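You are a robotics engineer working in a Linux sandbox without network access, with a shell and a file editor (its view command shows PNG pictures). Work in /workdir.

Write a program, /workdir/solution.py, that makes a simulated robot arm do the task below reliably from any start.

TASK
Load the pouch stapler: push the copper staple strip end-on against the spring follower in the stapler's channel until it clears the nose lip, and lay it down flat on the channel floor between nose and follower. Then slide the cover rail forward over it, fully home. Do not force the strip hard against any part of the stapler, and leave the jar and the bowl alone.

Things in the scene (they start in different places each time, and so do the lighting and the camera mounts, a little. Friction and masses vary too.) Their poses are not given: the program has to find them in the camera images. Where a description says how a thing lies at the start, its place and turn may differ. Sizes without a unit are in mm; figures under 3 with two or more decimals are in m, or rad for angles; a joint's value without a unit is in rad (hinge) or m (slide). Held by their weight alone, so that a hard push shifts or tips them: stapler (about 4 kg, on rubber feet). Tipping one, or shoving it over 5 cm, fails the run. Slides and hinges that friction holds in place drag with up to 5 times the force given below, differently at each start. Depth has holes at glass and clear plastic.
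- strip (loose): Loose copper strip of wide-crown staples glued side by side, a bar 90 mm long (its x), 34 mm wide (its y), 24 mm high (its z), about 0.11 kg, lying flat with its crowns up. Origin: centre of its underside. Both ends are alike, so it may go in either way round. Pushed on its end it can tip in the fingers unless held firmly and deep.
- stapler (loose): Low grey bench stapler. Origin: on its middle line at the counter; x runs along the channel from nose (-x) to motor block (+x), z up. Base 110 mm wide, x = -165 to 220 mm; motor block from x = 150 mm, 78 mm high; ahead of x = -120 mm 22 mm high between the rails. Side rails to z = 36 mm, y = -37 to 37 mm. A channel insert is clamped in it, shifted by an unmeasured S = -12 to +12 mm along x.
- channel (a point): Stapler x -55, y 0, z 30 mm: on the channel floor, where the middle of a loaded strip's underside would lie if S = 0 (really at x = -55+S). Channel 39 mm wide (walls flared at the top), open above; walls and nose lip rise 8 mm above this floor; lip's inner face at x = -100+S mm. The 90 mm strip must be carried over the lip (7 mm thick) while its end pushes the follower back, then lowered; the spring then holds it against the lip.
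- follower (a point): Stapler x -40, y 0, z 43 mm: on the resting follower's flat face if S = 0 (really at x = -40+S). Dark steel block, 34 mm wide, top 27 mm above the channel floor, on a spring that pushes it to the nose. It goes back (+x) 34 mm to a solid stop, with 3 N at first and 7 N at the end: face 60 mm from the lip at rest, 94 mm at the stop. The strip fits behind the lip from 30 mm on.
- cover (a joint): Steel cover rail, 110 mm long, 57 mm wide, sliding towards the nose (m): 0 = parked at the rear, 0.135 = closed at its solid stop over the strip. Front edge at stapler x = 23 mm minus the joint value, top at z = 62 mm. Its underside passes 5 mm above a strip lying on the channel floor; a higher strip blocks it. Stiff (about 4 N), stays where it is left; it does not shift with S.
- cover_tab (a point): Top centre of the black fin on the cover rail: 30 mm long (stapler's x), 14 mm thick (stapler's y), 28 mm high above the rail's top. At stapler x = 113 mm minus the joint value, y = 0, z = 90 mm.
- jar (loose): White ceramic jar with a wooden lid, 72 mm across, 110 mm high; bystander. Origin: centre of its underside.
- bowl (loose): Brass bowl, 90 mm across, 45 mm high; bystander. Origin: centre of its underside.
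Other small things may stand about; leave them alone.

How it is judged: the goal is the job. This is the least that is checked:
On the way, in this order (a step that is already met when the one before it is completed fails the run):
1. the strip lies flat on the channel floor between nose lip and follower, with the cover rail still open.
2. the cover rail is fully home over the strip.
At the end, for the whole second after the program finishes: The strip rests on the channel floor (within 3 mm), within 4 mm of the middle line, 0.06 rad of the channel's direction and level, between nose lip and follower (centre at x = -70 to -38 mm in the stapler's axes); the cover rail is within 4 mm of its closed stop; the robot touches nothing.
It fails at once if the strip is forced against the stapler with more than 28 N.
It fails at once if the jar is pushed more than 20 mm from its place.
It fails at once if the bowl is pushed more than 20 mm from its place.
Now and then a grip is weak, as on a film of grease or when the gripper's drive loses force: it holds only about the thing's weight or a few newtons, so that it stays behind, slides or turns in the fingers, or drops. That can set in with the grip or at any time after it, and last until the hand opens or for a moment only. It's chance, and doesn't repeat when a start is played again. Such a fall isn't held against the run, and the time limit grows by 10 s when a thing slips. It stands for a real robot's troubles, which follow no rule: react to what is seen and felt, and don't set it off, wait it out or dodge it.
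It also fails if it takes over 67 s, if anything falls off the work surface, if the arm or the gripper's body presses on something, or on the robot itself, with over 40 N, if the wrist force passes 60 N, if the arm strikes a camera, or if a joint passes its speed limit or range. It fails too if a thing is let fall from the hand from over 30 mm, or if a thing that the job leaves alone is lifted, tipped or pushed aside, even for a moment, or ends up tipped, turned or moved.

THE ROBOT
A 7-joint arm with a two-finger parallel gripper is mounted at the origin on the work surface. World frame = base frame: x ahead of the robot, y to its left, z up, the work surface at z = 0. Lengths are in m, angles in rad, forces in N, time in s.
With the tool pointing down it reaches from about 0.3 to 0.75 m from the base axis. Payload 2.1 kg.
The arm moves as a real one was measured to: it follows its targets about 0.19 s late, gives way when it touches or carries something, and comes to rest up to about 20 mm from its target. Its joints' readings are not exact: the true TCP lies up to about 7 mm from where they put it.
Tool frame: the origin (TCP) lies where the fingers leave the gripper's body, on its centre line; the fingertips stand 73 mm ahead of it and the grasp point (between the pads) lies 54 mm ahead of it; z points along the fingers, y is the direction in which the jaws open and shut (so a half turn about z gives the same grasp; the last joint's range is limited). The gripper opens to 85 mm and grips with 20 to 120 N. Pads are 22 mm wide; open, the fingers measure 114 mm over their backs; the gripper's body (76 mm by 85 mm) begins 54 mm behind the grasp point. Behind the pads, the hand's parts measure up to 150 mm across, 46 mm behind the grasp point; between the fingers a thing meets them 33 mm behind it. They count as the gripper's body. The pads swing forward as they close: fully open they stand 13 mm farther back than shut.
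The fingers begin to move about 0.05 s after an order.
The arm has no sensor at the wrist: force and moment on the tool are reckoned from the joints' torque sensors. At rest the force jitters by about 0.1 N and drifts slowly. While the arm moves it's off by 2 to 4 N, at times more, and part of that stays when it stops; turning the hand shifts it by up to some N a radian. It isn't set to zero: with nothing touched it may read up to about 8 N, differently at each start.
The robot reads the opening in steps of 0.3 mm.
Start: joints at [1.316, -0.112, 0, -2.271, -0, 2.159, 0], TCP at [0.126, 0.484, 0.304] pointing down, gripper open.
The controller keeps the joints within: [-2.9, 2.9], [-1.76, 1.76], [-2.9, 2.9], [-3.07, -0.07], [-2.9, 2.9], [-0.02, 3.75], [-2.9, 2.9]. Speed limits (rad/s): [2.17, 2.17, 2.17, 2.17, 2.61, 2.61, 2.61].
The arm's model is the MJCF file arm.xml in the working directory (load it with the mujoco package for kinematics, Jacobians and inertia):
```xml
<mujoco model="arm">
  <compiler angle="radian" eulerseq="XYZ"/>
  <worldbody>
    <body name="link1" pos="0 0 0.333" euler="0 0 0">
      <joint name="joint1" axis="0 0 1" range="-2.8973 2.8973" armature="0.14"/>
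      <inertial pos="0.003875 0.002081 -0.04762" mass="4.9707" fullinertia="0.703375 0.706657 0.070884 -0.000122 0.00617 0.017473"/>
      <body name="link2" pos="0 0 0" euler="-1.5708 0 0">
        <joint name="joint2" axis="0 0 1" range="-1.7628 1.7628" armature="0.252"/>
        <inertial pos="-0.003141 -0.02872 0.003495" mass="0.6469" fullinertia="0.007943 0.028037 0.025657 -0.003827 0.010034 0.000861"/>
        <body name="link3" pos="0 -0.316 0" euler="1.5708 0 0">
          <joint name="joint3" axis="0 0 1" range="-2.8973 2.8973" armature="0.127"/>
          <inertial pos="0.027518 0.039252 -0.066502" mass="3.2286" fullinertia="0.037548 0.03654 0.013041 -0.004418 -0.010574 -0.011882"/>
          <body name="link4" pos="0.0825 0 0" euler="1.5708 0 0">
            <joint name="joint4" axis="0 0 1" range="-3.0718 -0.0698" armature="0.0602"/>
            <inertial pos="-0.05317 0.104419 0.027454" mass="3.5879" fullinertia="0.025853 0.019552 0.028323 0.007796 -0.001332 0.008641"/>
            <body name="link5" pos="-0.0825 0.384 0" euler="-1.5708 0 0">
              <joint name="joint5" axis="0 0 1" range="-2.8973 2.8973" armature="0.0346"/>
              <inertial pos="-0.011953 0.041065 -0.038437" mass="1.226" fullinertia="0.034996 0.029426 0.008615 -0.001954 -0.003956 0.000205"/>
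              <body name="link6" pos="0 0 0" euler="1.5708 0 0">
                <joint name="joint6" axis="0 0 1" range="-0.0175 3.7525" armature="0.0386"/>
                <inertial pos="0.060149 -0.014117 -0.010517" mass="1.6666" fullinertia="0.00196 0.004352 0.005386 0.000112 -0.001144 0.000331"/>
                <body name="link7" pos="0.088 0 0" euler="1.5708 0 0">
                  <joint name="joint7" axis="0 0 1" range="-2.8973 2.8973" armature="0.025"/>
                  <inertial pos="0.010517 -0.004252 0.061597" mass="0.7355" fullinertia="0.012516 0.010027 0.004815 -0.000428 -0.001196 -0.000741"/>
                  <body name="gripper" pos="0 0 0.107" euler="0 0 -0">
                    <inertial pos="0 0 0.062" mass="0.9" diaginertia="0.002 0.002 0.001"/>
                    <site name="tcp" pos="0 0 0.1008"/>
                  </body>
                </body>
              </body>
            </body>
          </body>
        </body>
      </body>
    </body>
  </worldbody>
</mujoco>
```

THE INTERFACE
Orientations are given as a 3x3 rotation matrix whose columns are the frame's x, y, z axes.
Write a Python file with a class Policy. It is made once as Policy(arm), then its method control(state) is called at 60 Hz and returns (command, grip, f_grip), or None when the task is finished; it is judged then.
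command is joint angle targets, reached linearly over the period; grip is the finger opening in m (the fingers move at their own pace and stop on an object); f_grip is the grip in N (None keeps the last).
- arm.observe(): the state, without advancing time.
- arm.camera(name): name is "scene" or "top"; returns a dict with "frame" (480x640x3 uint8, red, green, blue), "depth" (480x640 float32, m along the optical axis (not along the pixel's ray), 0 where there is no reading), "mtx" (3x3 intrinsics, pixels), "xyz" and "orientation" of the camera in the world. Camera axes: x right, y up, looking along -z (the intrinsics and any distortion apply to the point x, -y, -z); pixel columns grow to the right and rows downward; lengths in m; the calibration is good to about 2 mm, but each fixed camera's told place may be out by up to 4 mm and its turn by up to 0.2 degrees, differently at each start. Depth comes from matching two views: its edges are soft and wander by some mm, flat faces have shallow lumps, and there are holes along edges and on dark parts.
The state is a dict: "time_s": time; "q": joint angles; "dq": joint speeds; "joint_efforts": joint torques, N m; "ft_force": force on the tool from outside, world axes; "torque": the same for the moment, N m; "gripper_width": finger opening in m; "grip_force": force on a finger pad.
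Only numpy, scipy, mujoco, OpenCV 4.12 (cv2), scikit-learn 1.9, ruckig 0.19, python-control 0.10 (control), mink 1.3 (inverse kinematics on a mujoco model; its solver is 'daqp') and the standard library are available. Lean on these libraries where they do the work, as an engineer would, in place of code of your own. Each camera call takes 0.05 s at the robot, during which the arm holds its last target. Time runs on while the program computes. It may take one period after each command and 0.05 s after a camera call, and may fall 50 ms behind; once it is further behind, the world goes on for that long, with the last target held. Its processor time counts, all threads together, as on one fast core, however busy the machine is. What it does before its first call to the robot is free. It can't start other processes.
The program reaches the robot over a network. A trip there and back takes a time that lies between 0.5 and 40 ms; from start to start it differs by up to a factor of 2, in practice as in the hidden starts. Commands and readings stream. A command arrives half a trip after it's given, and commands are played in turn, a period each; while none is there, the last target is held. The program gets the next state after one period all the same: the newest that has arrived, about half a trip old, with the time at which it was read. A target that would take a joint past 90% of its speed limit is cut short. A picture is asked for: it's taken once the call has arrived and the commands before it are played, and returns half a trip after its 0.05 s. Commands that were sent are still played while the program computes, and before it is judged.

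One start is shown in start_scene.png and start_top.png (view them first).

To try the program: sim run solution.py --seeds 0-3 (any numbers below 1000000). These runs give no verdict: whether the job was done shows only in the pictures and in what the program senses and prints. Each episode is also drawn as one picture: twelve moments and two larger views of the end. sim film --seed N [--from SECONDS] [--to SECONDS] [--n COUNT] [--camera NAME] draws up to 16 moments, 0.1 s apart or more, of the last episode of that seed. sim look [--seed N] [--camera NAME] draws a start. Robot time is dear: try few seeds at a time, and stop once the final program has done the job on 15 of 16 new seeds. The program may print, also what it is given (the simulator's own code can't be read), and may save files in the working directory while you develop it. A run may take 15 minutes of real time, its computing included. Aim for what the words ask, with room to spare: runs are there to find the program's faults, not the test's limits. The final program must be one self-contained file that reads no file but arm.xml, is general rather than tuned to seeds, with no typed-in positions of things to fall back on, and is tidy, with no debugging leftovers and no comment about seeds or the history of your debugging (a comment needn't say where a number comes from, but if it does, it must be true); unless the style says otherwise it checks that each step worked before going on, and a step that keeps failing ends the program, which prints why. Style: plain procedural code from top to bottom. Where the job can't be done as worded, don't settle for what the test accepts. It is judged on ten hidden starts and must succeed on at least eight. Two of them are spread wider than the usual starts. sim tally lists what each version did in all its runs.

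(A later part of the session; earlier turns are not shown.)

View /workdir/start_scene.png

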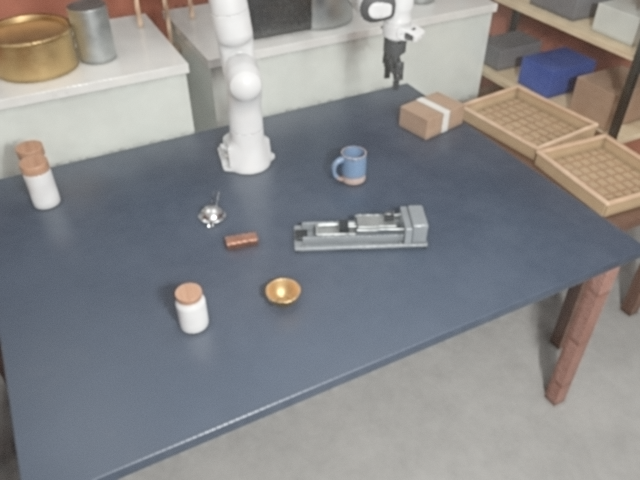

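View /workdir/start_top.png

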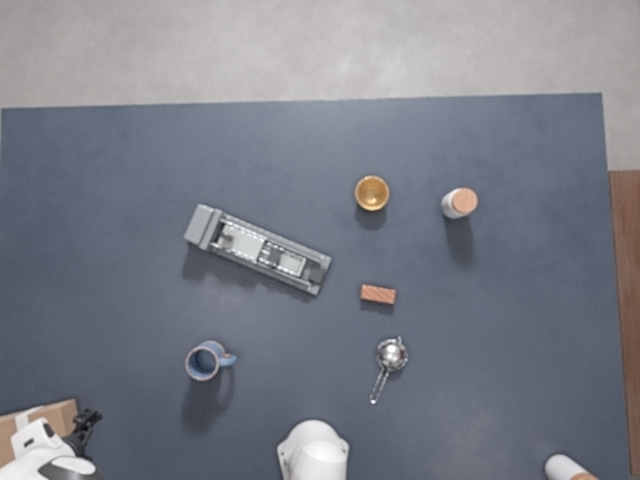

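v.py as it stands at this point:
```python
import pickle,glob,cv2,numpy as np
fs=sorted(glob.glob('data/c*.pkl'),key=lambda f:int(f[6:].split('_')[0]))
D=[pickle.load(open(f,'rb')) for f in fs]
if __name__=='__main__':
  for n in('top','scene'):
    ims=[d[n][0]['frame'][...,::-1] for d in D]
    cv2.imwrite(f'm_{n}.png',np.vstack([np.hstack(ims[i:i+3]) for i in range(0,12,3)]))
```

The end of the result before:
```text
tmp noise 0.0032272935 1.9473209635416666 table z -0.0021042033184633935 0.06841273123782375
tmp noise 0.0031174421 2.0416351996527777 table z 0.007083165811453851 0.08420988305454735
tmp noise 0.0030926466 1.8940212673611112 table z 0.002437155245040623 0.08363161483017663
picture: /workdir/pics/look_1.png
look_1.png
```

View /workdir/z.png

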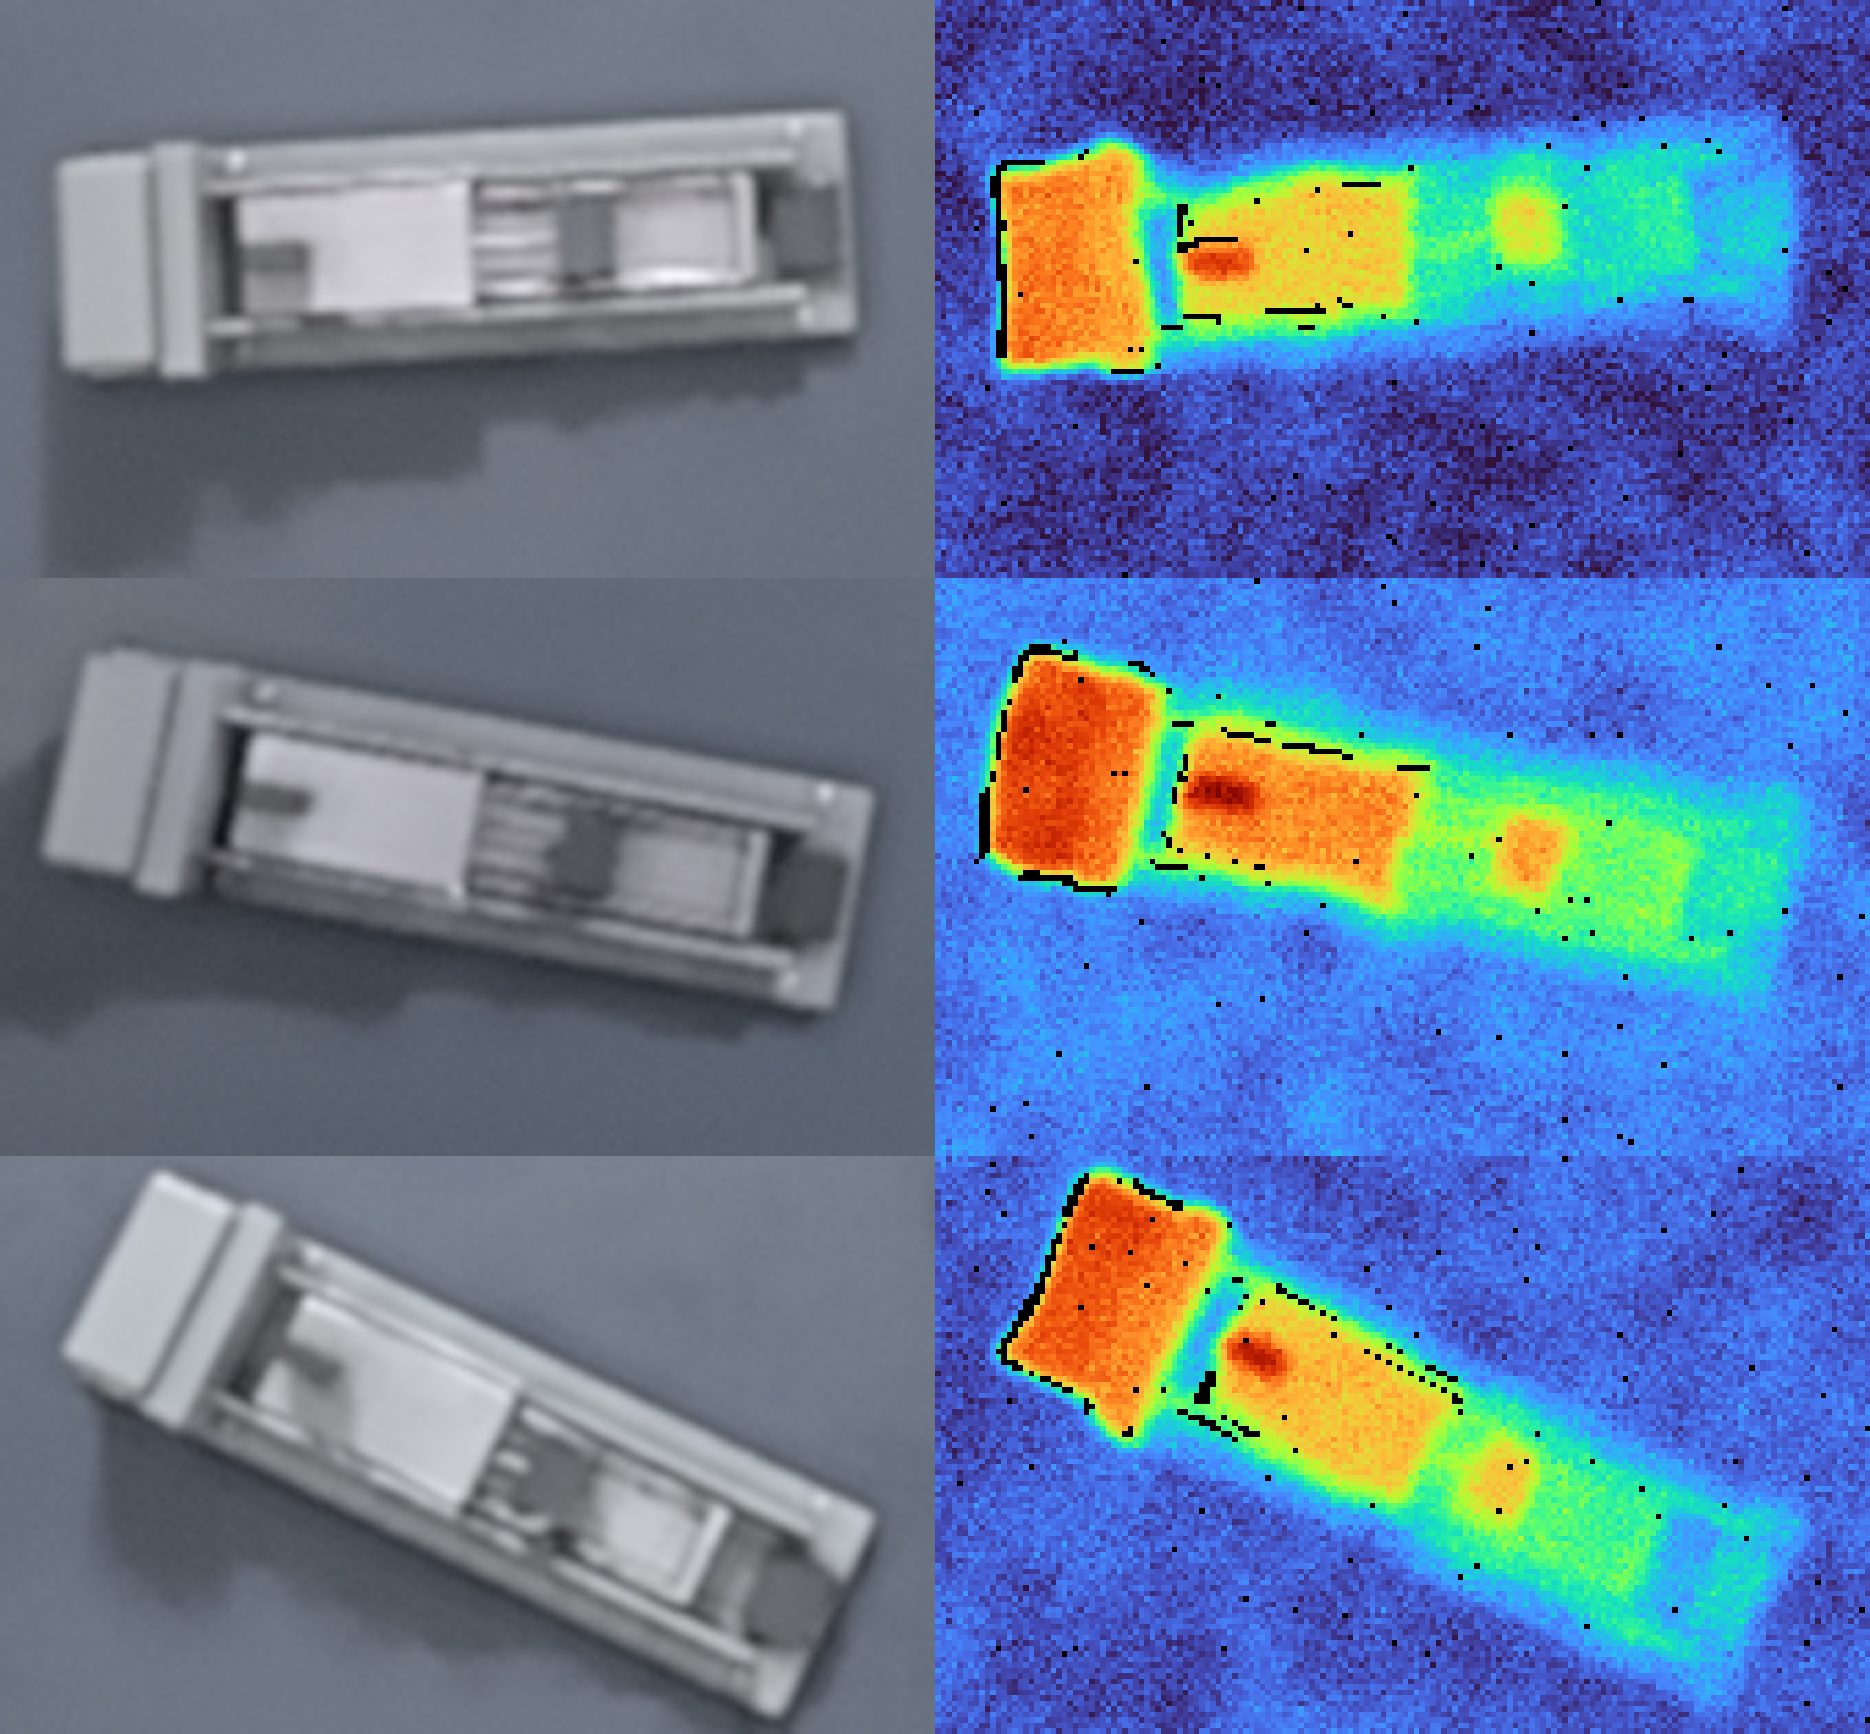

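```bash
cd /workdir; cat > vis.py <<'E'
import numpy as np, cv2
from scipy import ndimage, optimize
def merge(shots):
    view=dict(shots[0])
    view['frame']=np.mean([s['frame'] for s in shots],0,dtype=np.float32)
    d=np.array([s['depth'] for s in shots])
    view['depth']=d.sum(0)/np.maximum((d>0).sum(0),1)
    return view
def project(view,p):
    c=(p-view['xyz'])@view['orientation'];K=view['mtx']
    return np.stack([K[0,2]-K[0,0]*c[...,0]/c[...,2],K[1,2]+K[1,1]*c[...,1]/c[...,2]],-1)
def rays(view,u,v):
    K=view['mtx']
    return np.stack([(u-K[0,2])/K[0,0],(K[1,2]-v)/K[1,1],-np.ones_like(u,float)],-1)@view['orientation'].T
def sample(view,p,img=None):
    uv=project(view,p).astype(np.float32)
    return cv2.remap(view['frame'] if img is None else img,uv[...,0],uv[...,1],cv2.INTER_CUBIC)
def cloud(view):
    v,u=np.mgrid[:480,:640]
    r=rays(view,u,v);d=view['depth']
    P=view['xyz']+r*d[...,None]
    ok=(d>0)&(np.abs(P[...,2])<.02)&(P[...,0]>.15)&(P[...,0]<.85)&(np.abs(P[...,1])<.6)
    A=np.c_[P[ok][::7,:2],np.ones(len(P[ok][::7]))];z=P[ok][::7,2]
    k=np.ones(len(z),bool)
    for i in range(3):
        c=np.linalg.lstsq(A[k],z[k],rcond=None)[0];k=np.abs(A@c-z)<.006
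    h=P[...,2]-(P[...,:2]@c[:2]+c[2])
    P=view['xyz']+r*((h-view['xyz'][2])/r[...,2])[...,None]
    P[d==0]=np.nan
    return P
def Rz(a):
    c,s=np.cos(a),np.sin(a);return np.array([[c,-s,0],[s,c,0],[0,0,1.]])
def coarse(P):
    m=((P[...,2]>.014)&(P[...,2]<.12)&(P[...,0]>.15)&(np.hypot(P[...,0],P[...,1])<.95)).astype(np.uint8)
    m=cv2.morphologyEx(m,cv2.MORPH_CLOSE,np.ones((3,3)));m=cv2.morphologyEx(m,cv2.MORPH_OPEN,np.ones((3,3)))
    n,l,st,_=cv2.connectedComponentsWithStats(m)
    i=1+np.argmax(st[1:,4]);p=P[(l==i)&np.isfinite(P[...,2])]
    c=p[:,:2].mean(0);a=np.linalg.svd(p[:,:2]-c,full_matrices=False)[2][0]
    s=(p[:,:2]-c)@a
    if s[p[:,2]>.068].mean()<0:a=-a;s=-s
    o=c+a*(np.percentile(s,99.5)-.22)
    return np.array([*o,np.arctan2(a[1],a[0])])
E
cat > v3.py <<'E'
from v import *
from vis import *
rows=[]
for d in D[:8]:
    V=merge(d['top']);P=cloud(V);ps=coarse(P);print(ps.round(3))
    y,x=np.mgrid[70:-70:-.5,-190:240:.5]/1000
    p=np.stack([x,y,0*x+.036],-1)@Rz(ps[2]).T+[*ps[:2],0]
    rows.append(sample(V,p)[...,::-1].clip(0,255))
cv2.imwrite('z.png',np.vstack([np.hstack(rows[i:i+2]) for i in range(0,8,2)]))
rows=[]
for i in (0,3,8,9):
    V=merge(D[i]['scene']);ps=coarse(cloud(merge(D[i]['top'])));u,v=project(V,np.array([*ps[:2],.03])).astype(int)
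    rows.append(cv2.resize(V['frame'][v-60:v+45,u-70:u+90,::-1],None,fx=5.5,fy=5.5,interpolation=cv2.INTER_CUBIC))
cv2.imwrite('z2.png',np.vstack([np.hstack(rows[i:i+2]) for i in range(0,4,2)]))
E
python v3.py
```

View /workdir/z.png

View /workdir/z2.png

```text
[0.589 0.087 1.112]
[0.643 0.25  2.011]
[0.592 0.014 1.19 ]
[0.501 0.117 1.678]
[0.48  0.081 1.178]
[0.455 0.162 1.364]
[0.537 0.128 1.458]
[0.54  0.229 1.331]
[ WARN:0@2.911] global loadsave.cpp:1063 imwrite_ Unsupported depth image for selected encoder is fallbacked to CV_8U.
```

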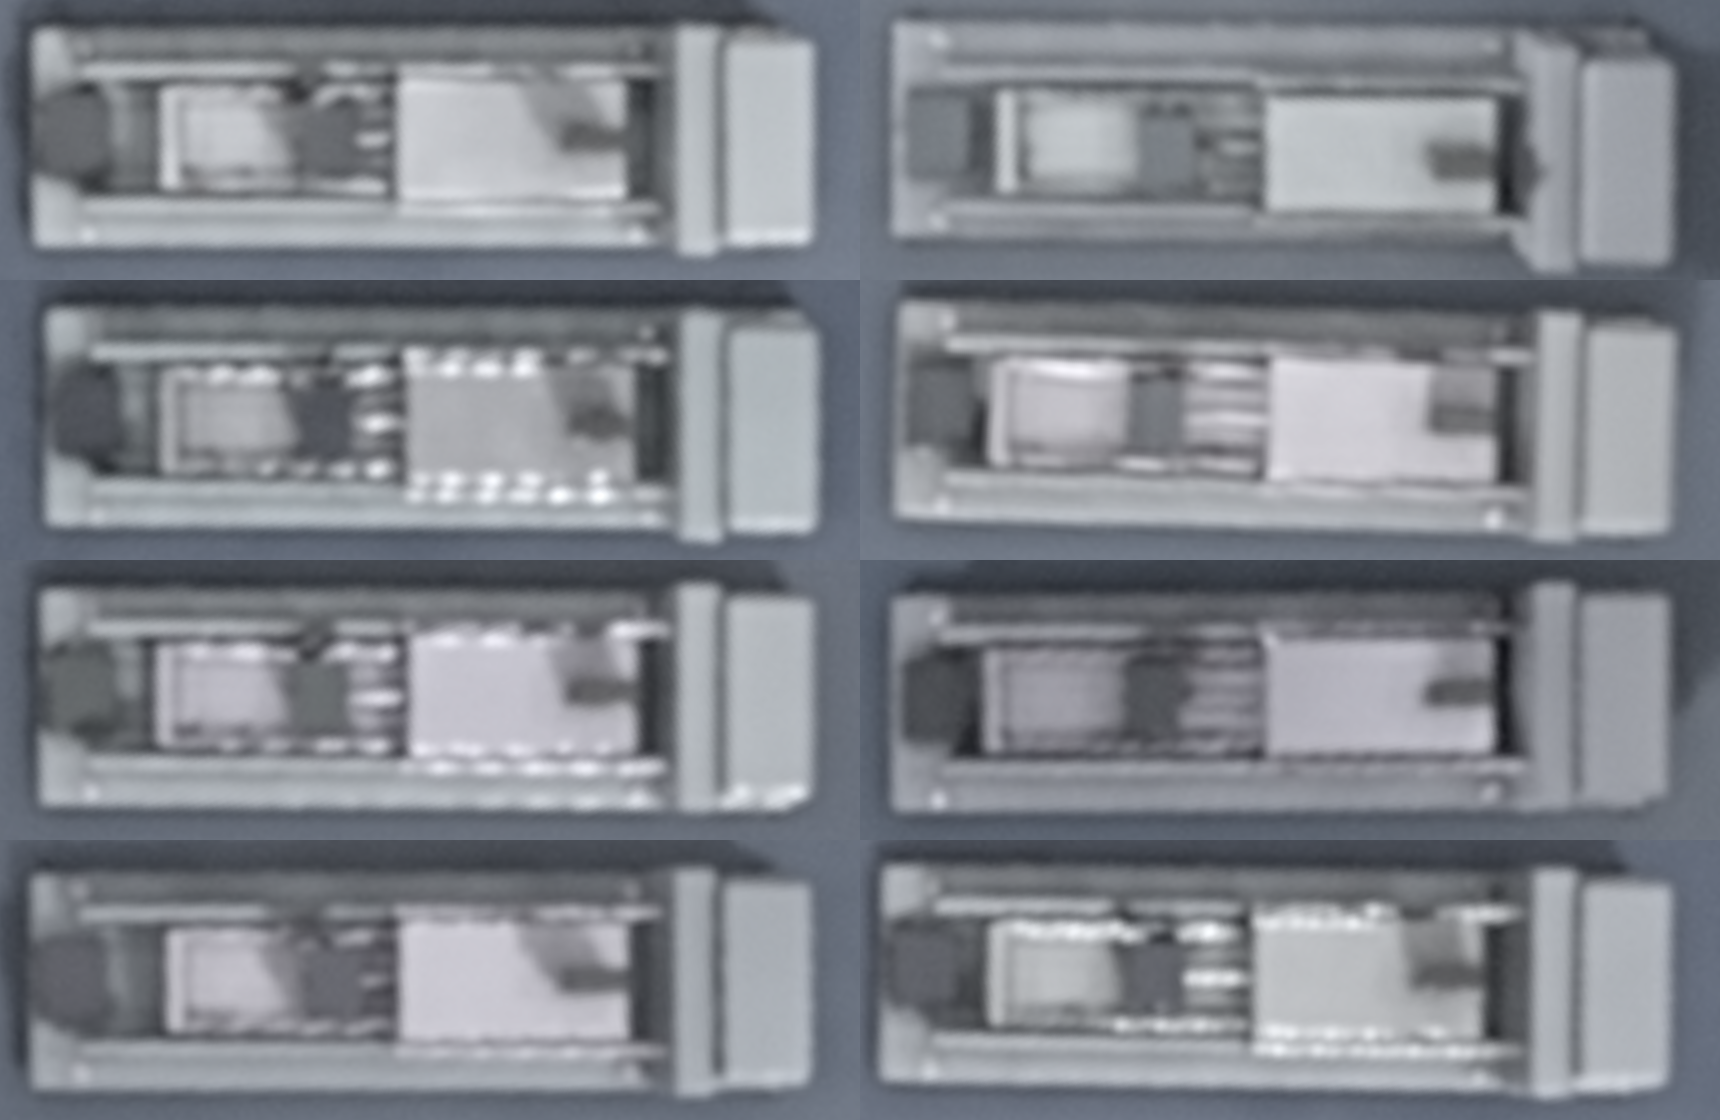

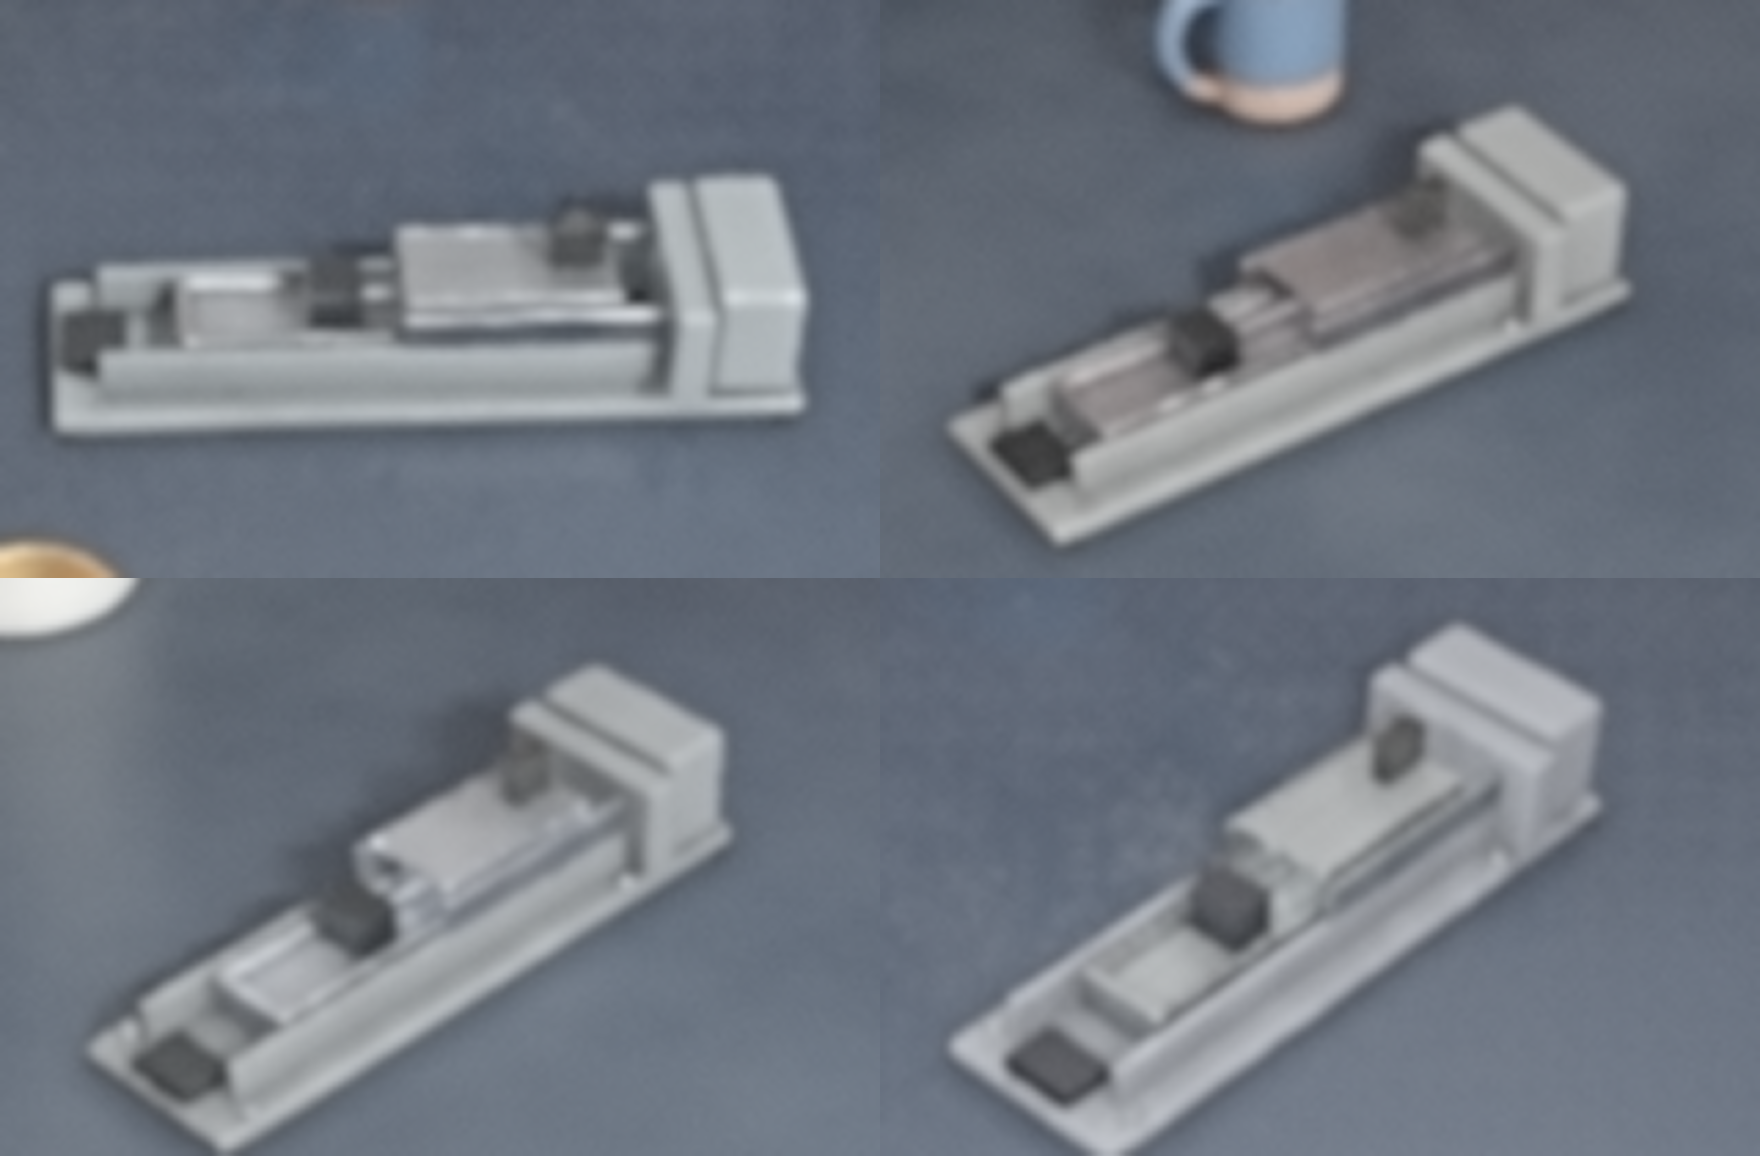

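```bash
cd /workdir; cat >> vis.py <<'E'
def place(pose,p):
    return np.asarray(p)@Rz(pose[2]).T+[pose[0],pose[1],0]
def edge_shift(view,img,pose,a,b,inward,reach):
    """offset along inward of strongest dark->bright step"""
    t=np.arange(-reach-.002,reach+.00201,.0005)
    p=np.linspace(a,b,15)[:,None]+t[:,None]*np.array([*inward,0.])
    prof=sample(view,place(pose,p),img)
    g=np.median(prof[:,8:]-prof[:,:-8],0)
    g=ndimage.gaussian_filter1d(g,1.5)
    i=np.argmax(g)
    return t[4+i],g[i]
def fit_edges(view,img,pose,edges,reaches,show=False):
    pose=np.array(pose)
    for reach in reaches:
        A=[];r=[];W=[]
        for a,b,n in edges:
            s,g=edge_shift(view,img,pose,a,b,n,reach)
            m=(np.array(a)+b)/2
            A.append([n[0],n[1],m[0]*n[1]-m[1]*n[0]]);r.append(s);W.append(g)
        A=np.array(A);r=np.array(r)
        x=optimize.least_squares(lambda x:A@x-r,np.zeros(3),loss='soft_l1',f_scale=.0007,x_scale=[1,1,10],gtol=1e-14).x
        pose=np.array([*place(pose,[x[0],x[1],0])[:2],pose[2]+x[2]])
    if show:print(np.round((r-A@x)*1000,1),np.round(W))
    return pose
ZB=.010
EDGES=[((x,s*.055,ZB),(x+.06,s*.055,ZB),(0,-s)) for s in(1,-1) for x in np.arange(-.16,.1,.06)]
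EDGES+=[((-.165,s*.028,ZB),(-.165,s*.05,ZB),(1,0)) for s in (1,-1)]
EDGES+=[((.023,-.022,.062),(.023,.022,.062),(1,0)),((.133,-.022,.062),(.133,.022,.062),(-1,0))]
def copper(f):
    return (f[...,0]-f[...,2])/(f.sum(-1)+30)
E
cat > v3.py <<'E'
from v import *
from vis import *
np.set_printoptions(linewidth=200,suppress=True)
rows=[];r2=[]
for d in D:
    V=merge(d['top']);P=cloud(V);p0=coarse(P);g=V['frame'][...,1].copy()
    ps=fit_edges(V,g,p0,EDGES,[.009,.005,.004],True)
    S=edge_shift(V,g,ps,(-.107,-.015,.038),(-.107,.015,.038),(1,0),.015)
    S2=edge_shift(V,g,ps,(-.04,-.012,.05),(-.04,.012,.05),(-1,0),.02)
    print('   ',(ps-p0).round(4),np.round(S,4),np.round(S2,4))
    y,x=np.mgrid[70:-70:-.5,-190:240:.5]/1000
    p=np.stack([x,y,0*x+.036],-1)
    rows.append(sample(V,place(ps,p))[...,::-1].clip(0,255))
    m=(copper(V['frame'])>.04).astype(np.uint8)
    n,l,st,ce=cv2.connectedComponentsWithStats(m)
    for i in range(1,n):
        q=P[l==i];q=q[np.isfinite(q[:,2])]
        if len(q)>100 and .2<q[:,0].mean()<.9 and abs(q[:,1].mean())<.6:
            if np.median(q[:,2])<.04: print('      ',st[i,4],np.median(q,0).round(3),np.median(V['frame'][l==i],0),np.round(cv2.minAreaRect(q[:,:2].astype(np.float32))[1],3))
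            if st[i,4]<700 and np.median(q[:,2])<.03:
                u,v=ce[i].astype(int);a=V['frame'][v-25:v+25,u-25:u+25]
                r2.append(np.vstack([cv2.resize(b,None,fx=3,fy=3,interpolation=cv2.INTER_CUBIC) for b in (a[...,::-1],np.repeat(copper(a)[...,None]*600+80,3,2))]))
cv2.imwrite('z.png',np.vstack([cv2.resize(np.mean(rows,0),None,fx=2,fy=2),cv2.resize(np.hstack(r2),(1720,300))]).clip(0,255).astype(np.uint8))
E
python v3.py
```

View /workdir/z.png

```text
[-0.5 -0.5 -0.5 -0.6 -0.6 -0.5 -0.5 -0.5 -0.4 -0.9  3.   3.  -3.   3. ] [39. 38. 40. 41. 42. 60. 55. 58. 59. 57. 63. 68. 39. 55.]
    [-0.006  -0.0107  0.0016] [ 0.0095 61.2977] [-0.0045 24.8797]
       1039 [ 0.71 -0.18  0.02] [175.75 141.75 102.25] [0.1   0.093]
       581 [ 0.358 -0.321  0.023] [182.5 132.5 116. ] [0.097 0.045]
[ 0.1  0.6  1.1  1.1  1.1  0.4  0.4  0.4  1.4  3.9  0.8  1.4 -3.6  0.6] [32. 31. 28. 28. 32. 30. 23. 21. 20. 15. 45. 44. 57. 63.]
    [ 0.0051 -0.009  -0.0074] [-0.0045 67.2667] [ 0.003  23.9125]
       983 [ 0.726 -0.227  0.02 ] [160.   129.75  95.75] [0.1   0.091]
       565 [ 0.544 -0.314  0.02 ] [224.   166.5  143.25] [0.044 0.104]
[-0.7 -1.2 -0.7 -0.6 -0.6 -0.8 -0.8 -0.8 -0.9 -0.4  3.   2.4 -4.1  2.1] [38. 40. 36. 37. 36. 60. 60. 62. 61. 62. 54. 56. 52. 50.]
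    [-0.0021 -0.0068 -0.0036] [ 0.004  48.1224] [-0.0045 27.1851]
       1007 [ 0.724 -0.197  0.018] [178.  138.5 100.5] [0.099 0.095]
       544 [ 0.401 -0.311  0.02 ] [150.   108.25  96.  ] [0.044 0.097]
[-0.6 -1.  -1.  -1.  -0.4 -0.9 -1.  -0.5 -1.  -0.6  1.5  1.  -1.5  1. ] [37. 27. 29. 32. 30. 59. 55. 54. 50. 47. 41. 45. 35. 50.]
    [-0.0005 -0.0094 -0.0241] [-0.0095 77.468 ] [ 0.0085 29.936 ]
       974 [ 0.73  -0.165  0.021] [155.25  126.875  89.875] [0.1   0.089]
       536 [ 0.414 -0.209  0.022] [196.5   147.625 128.25 ] [0.099 0.041]
[-0.3 -0.2 -0.6 -0.  -0.4 -0.2 -0.3 -0.4  0.  -0.6  1.5  1.4 -4.   1. ] [41. 40. 38. 39. 36. 58. 55. 57. 57. 68. 57. 56. 64. 68.]
    [-0.0041 -0.0068 -0.005 ] [ 0.0025 63.6252] [ 0.002  25.3131]
       981 [ 0.698 -0.184  0.021] [150.   118.5   82.75] [0.095 0.098]
       550 [ 0.53  -0.193  0.022] [174.125 129.125 111.25 ] [0.098 0.045]
[ 0.  -0.  -0.5 -0.1 -0.1 -0.   0.  -0.5 -0.4  0.1  1.1  0.6 -2.4  0.4] [28. 30. 28. 27. 24. 47. 42. 43. 40. 38. 42. 44. 37. 73.]
    [-0.0023 -0.0104  0.0055] [-0.0105 54.7574] [ 0.009  24.5511]
       1016 [ 0.709 -0.155  0.019] [167.375 133.75   89.   ] [0.095 0.098]
       559 [ 0.466 -0.366  0.02 ] [148.  111.5  96.5] [0.041 0.098]
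[-0.1 -0.1 -0.  -0.  -0.   0.1 -0.4  0.   0.   0.   2.6  2.1 -3.4  1.9] [30. 23. 25. 27. 22. 45. 45. 44. 45. 48. 50. 55. 66. 68.]
    [-0.0007 -0.0128 -0.0001] [ 0.013  61.8561] [-0.0115 16.2528]
       934 [ 0.764 -0.206  0.02 ] [125.5  101.    72.75] [0.094 0.089]
       570 [ 0.505 -0.375  0.018] [163.625 123.    106.25 ] [0.1   0.044]
[-0.5 -0.5 -0.5 -1.  -0.5 -0.5 -0.5 -0.5 -0.5 -1.  -4.  -4.   4.  -4. ] [37. 35. 37. 35. 31. 57. 60. 60. 61. 61. 31. 30.  0. -2.]
    [-0.0026 -0.006  -0.0148] [-0.013  66.5444] [ 0.0175 27.8238]
       1015 [ 0.671 -0.235  0.02 ] [166.  133.5  91. ] [0.098 0.093]
       555 [ 0.353 -0.304  0.022] [169.  129.5 116.5] [0.099 0.041]
[-0.4 -0.9 -0.5 -0.5 -0.5 -0.6 -0.6 -0.5 -0.5 -0.5  0.9  0.9 -2.1  0.6] [35. 30. 29. 30. 27. 58. 54. 53. 50. 49. 38. 44. 34. 57.]
    [ 0.0019 -0.0072  0.0088] [ 0.0085 59.8115] [-0.01   41.2511]
       988 [ 0.692 -0.204  0.018] [136.    111.875  77.625] [0.097 0.096]
       566 [ 0.553 -0.36   0.022] [160.25 115.5   99.5 ] [0.046 0.098]
[-0.2 -0.2 -1.1 -0.5 -0.4 -0.3 -0.3 -0.4 -0.5 -0.6  2.9  3.3 -3.1  3.1] [42. 29. 28. 33. 31. 45. 45. 45. 44. 41. 47. 46. 31. 44.]
    [ 0.0052 -0.0113  0.0107] [ 0.008  35.0166] [-0.01   38.2198]
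       998 [ 0.699 -0.193  0.017] [161.375 128.     89.25 ] [0.093 0.099]
       554 [ 0.441 -0.14   0.022] [184.   139.   119.25] [0.043 0.101]
[-0.  -0.   0.   0.   0.   0.   0.   0.  -0.  -0.   0.3  0.8 -2.2  0.2] [31. 29. 28. 28. 29. 49. 46. 46. 48. 52. 48. 45. 51. 66.]
    [-0.0035 -0.0074  0.0023] [-0.0005 58.1133] [ 0.005  23.3279]
       1020 [ 0.737 -0.221  0.017] [173.75 134.25  98.  ] [0.1   0.095]
       545 [ 0.408 -0.135  0.02 ] [179.   132.75 116.75] [0.044 0.1  ]
[-0.9 -0.4 -0.4 -0.4 -0.9 -0.6 -0.6 -0.6 -0.6 -0.6  3.4  3.4 -4.1  3.1] [38. 39. 38. 37. 37. 58. 59. 61. 59. 65. 49. 53. 52. 65.]
    [-0.0054 -0.0081 -0.0158] [-0.007  85.6465] [ 0.0095 26.4199]
       991 [ 0.678 -0.203  0.02 ] [162.5  131.75  93.  ] [0.097 0.093]
       607 [ 0.536 -0.377  0.021] [181.75 133.25 116.  ] [0.101 0.047]
```

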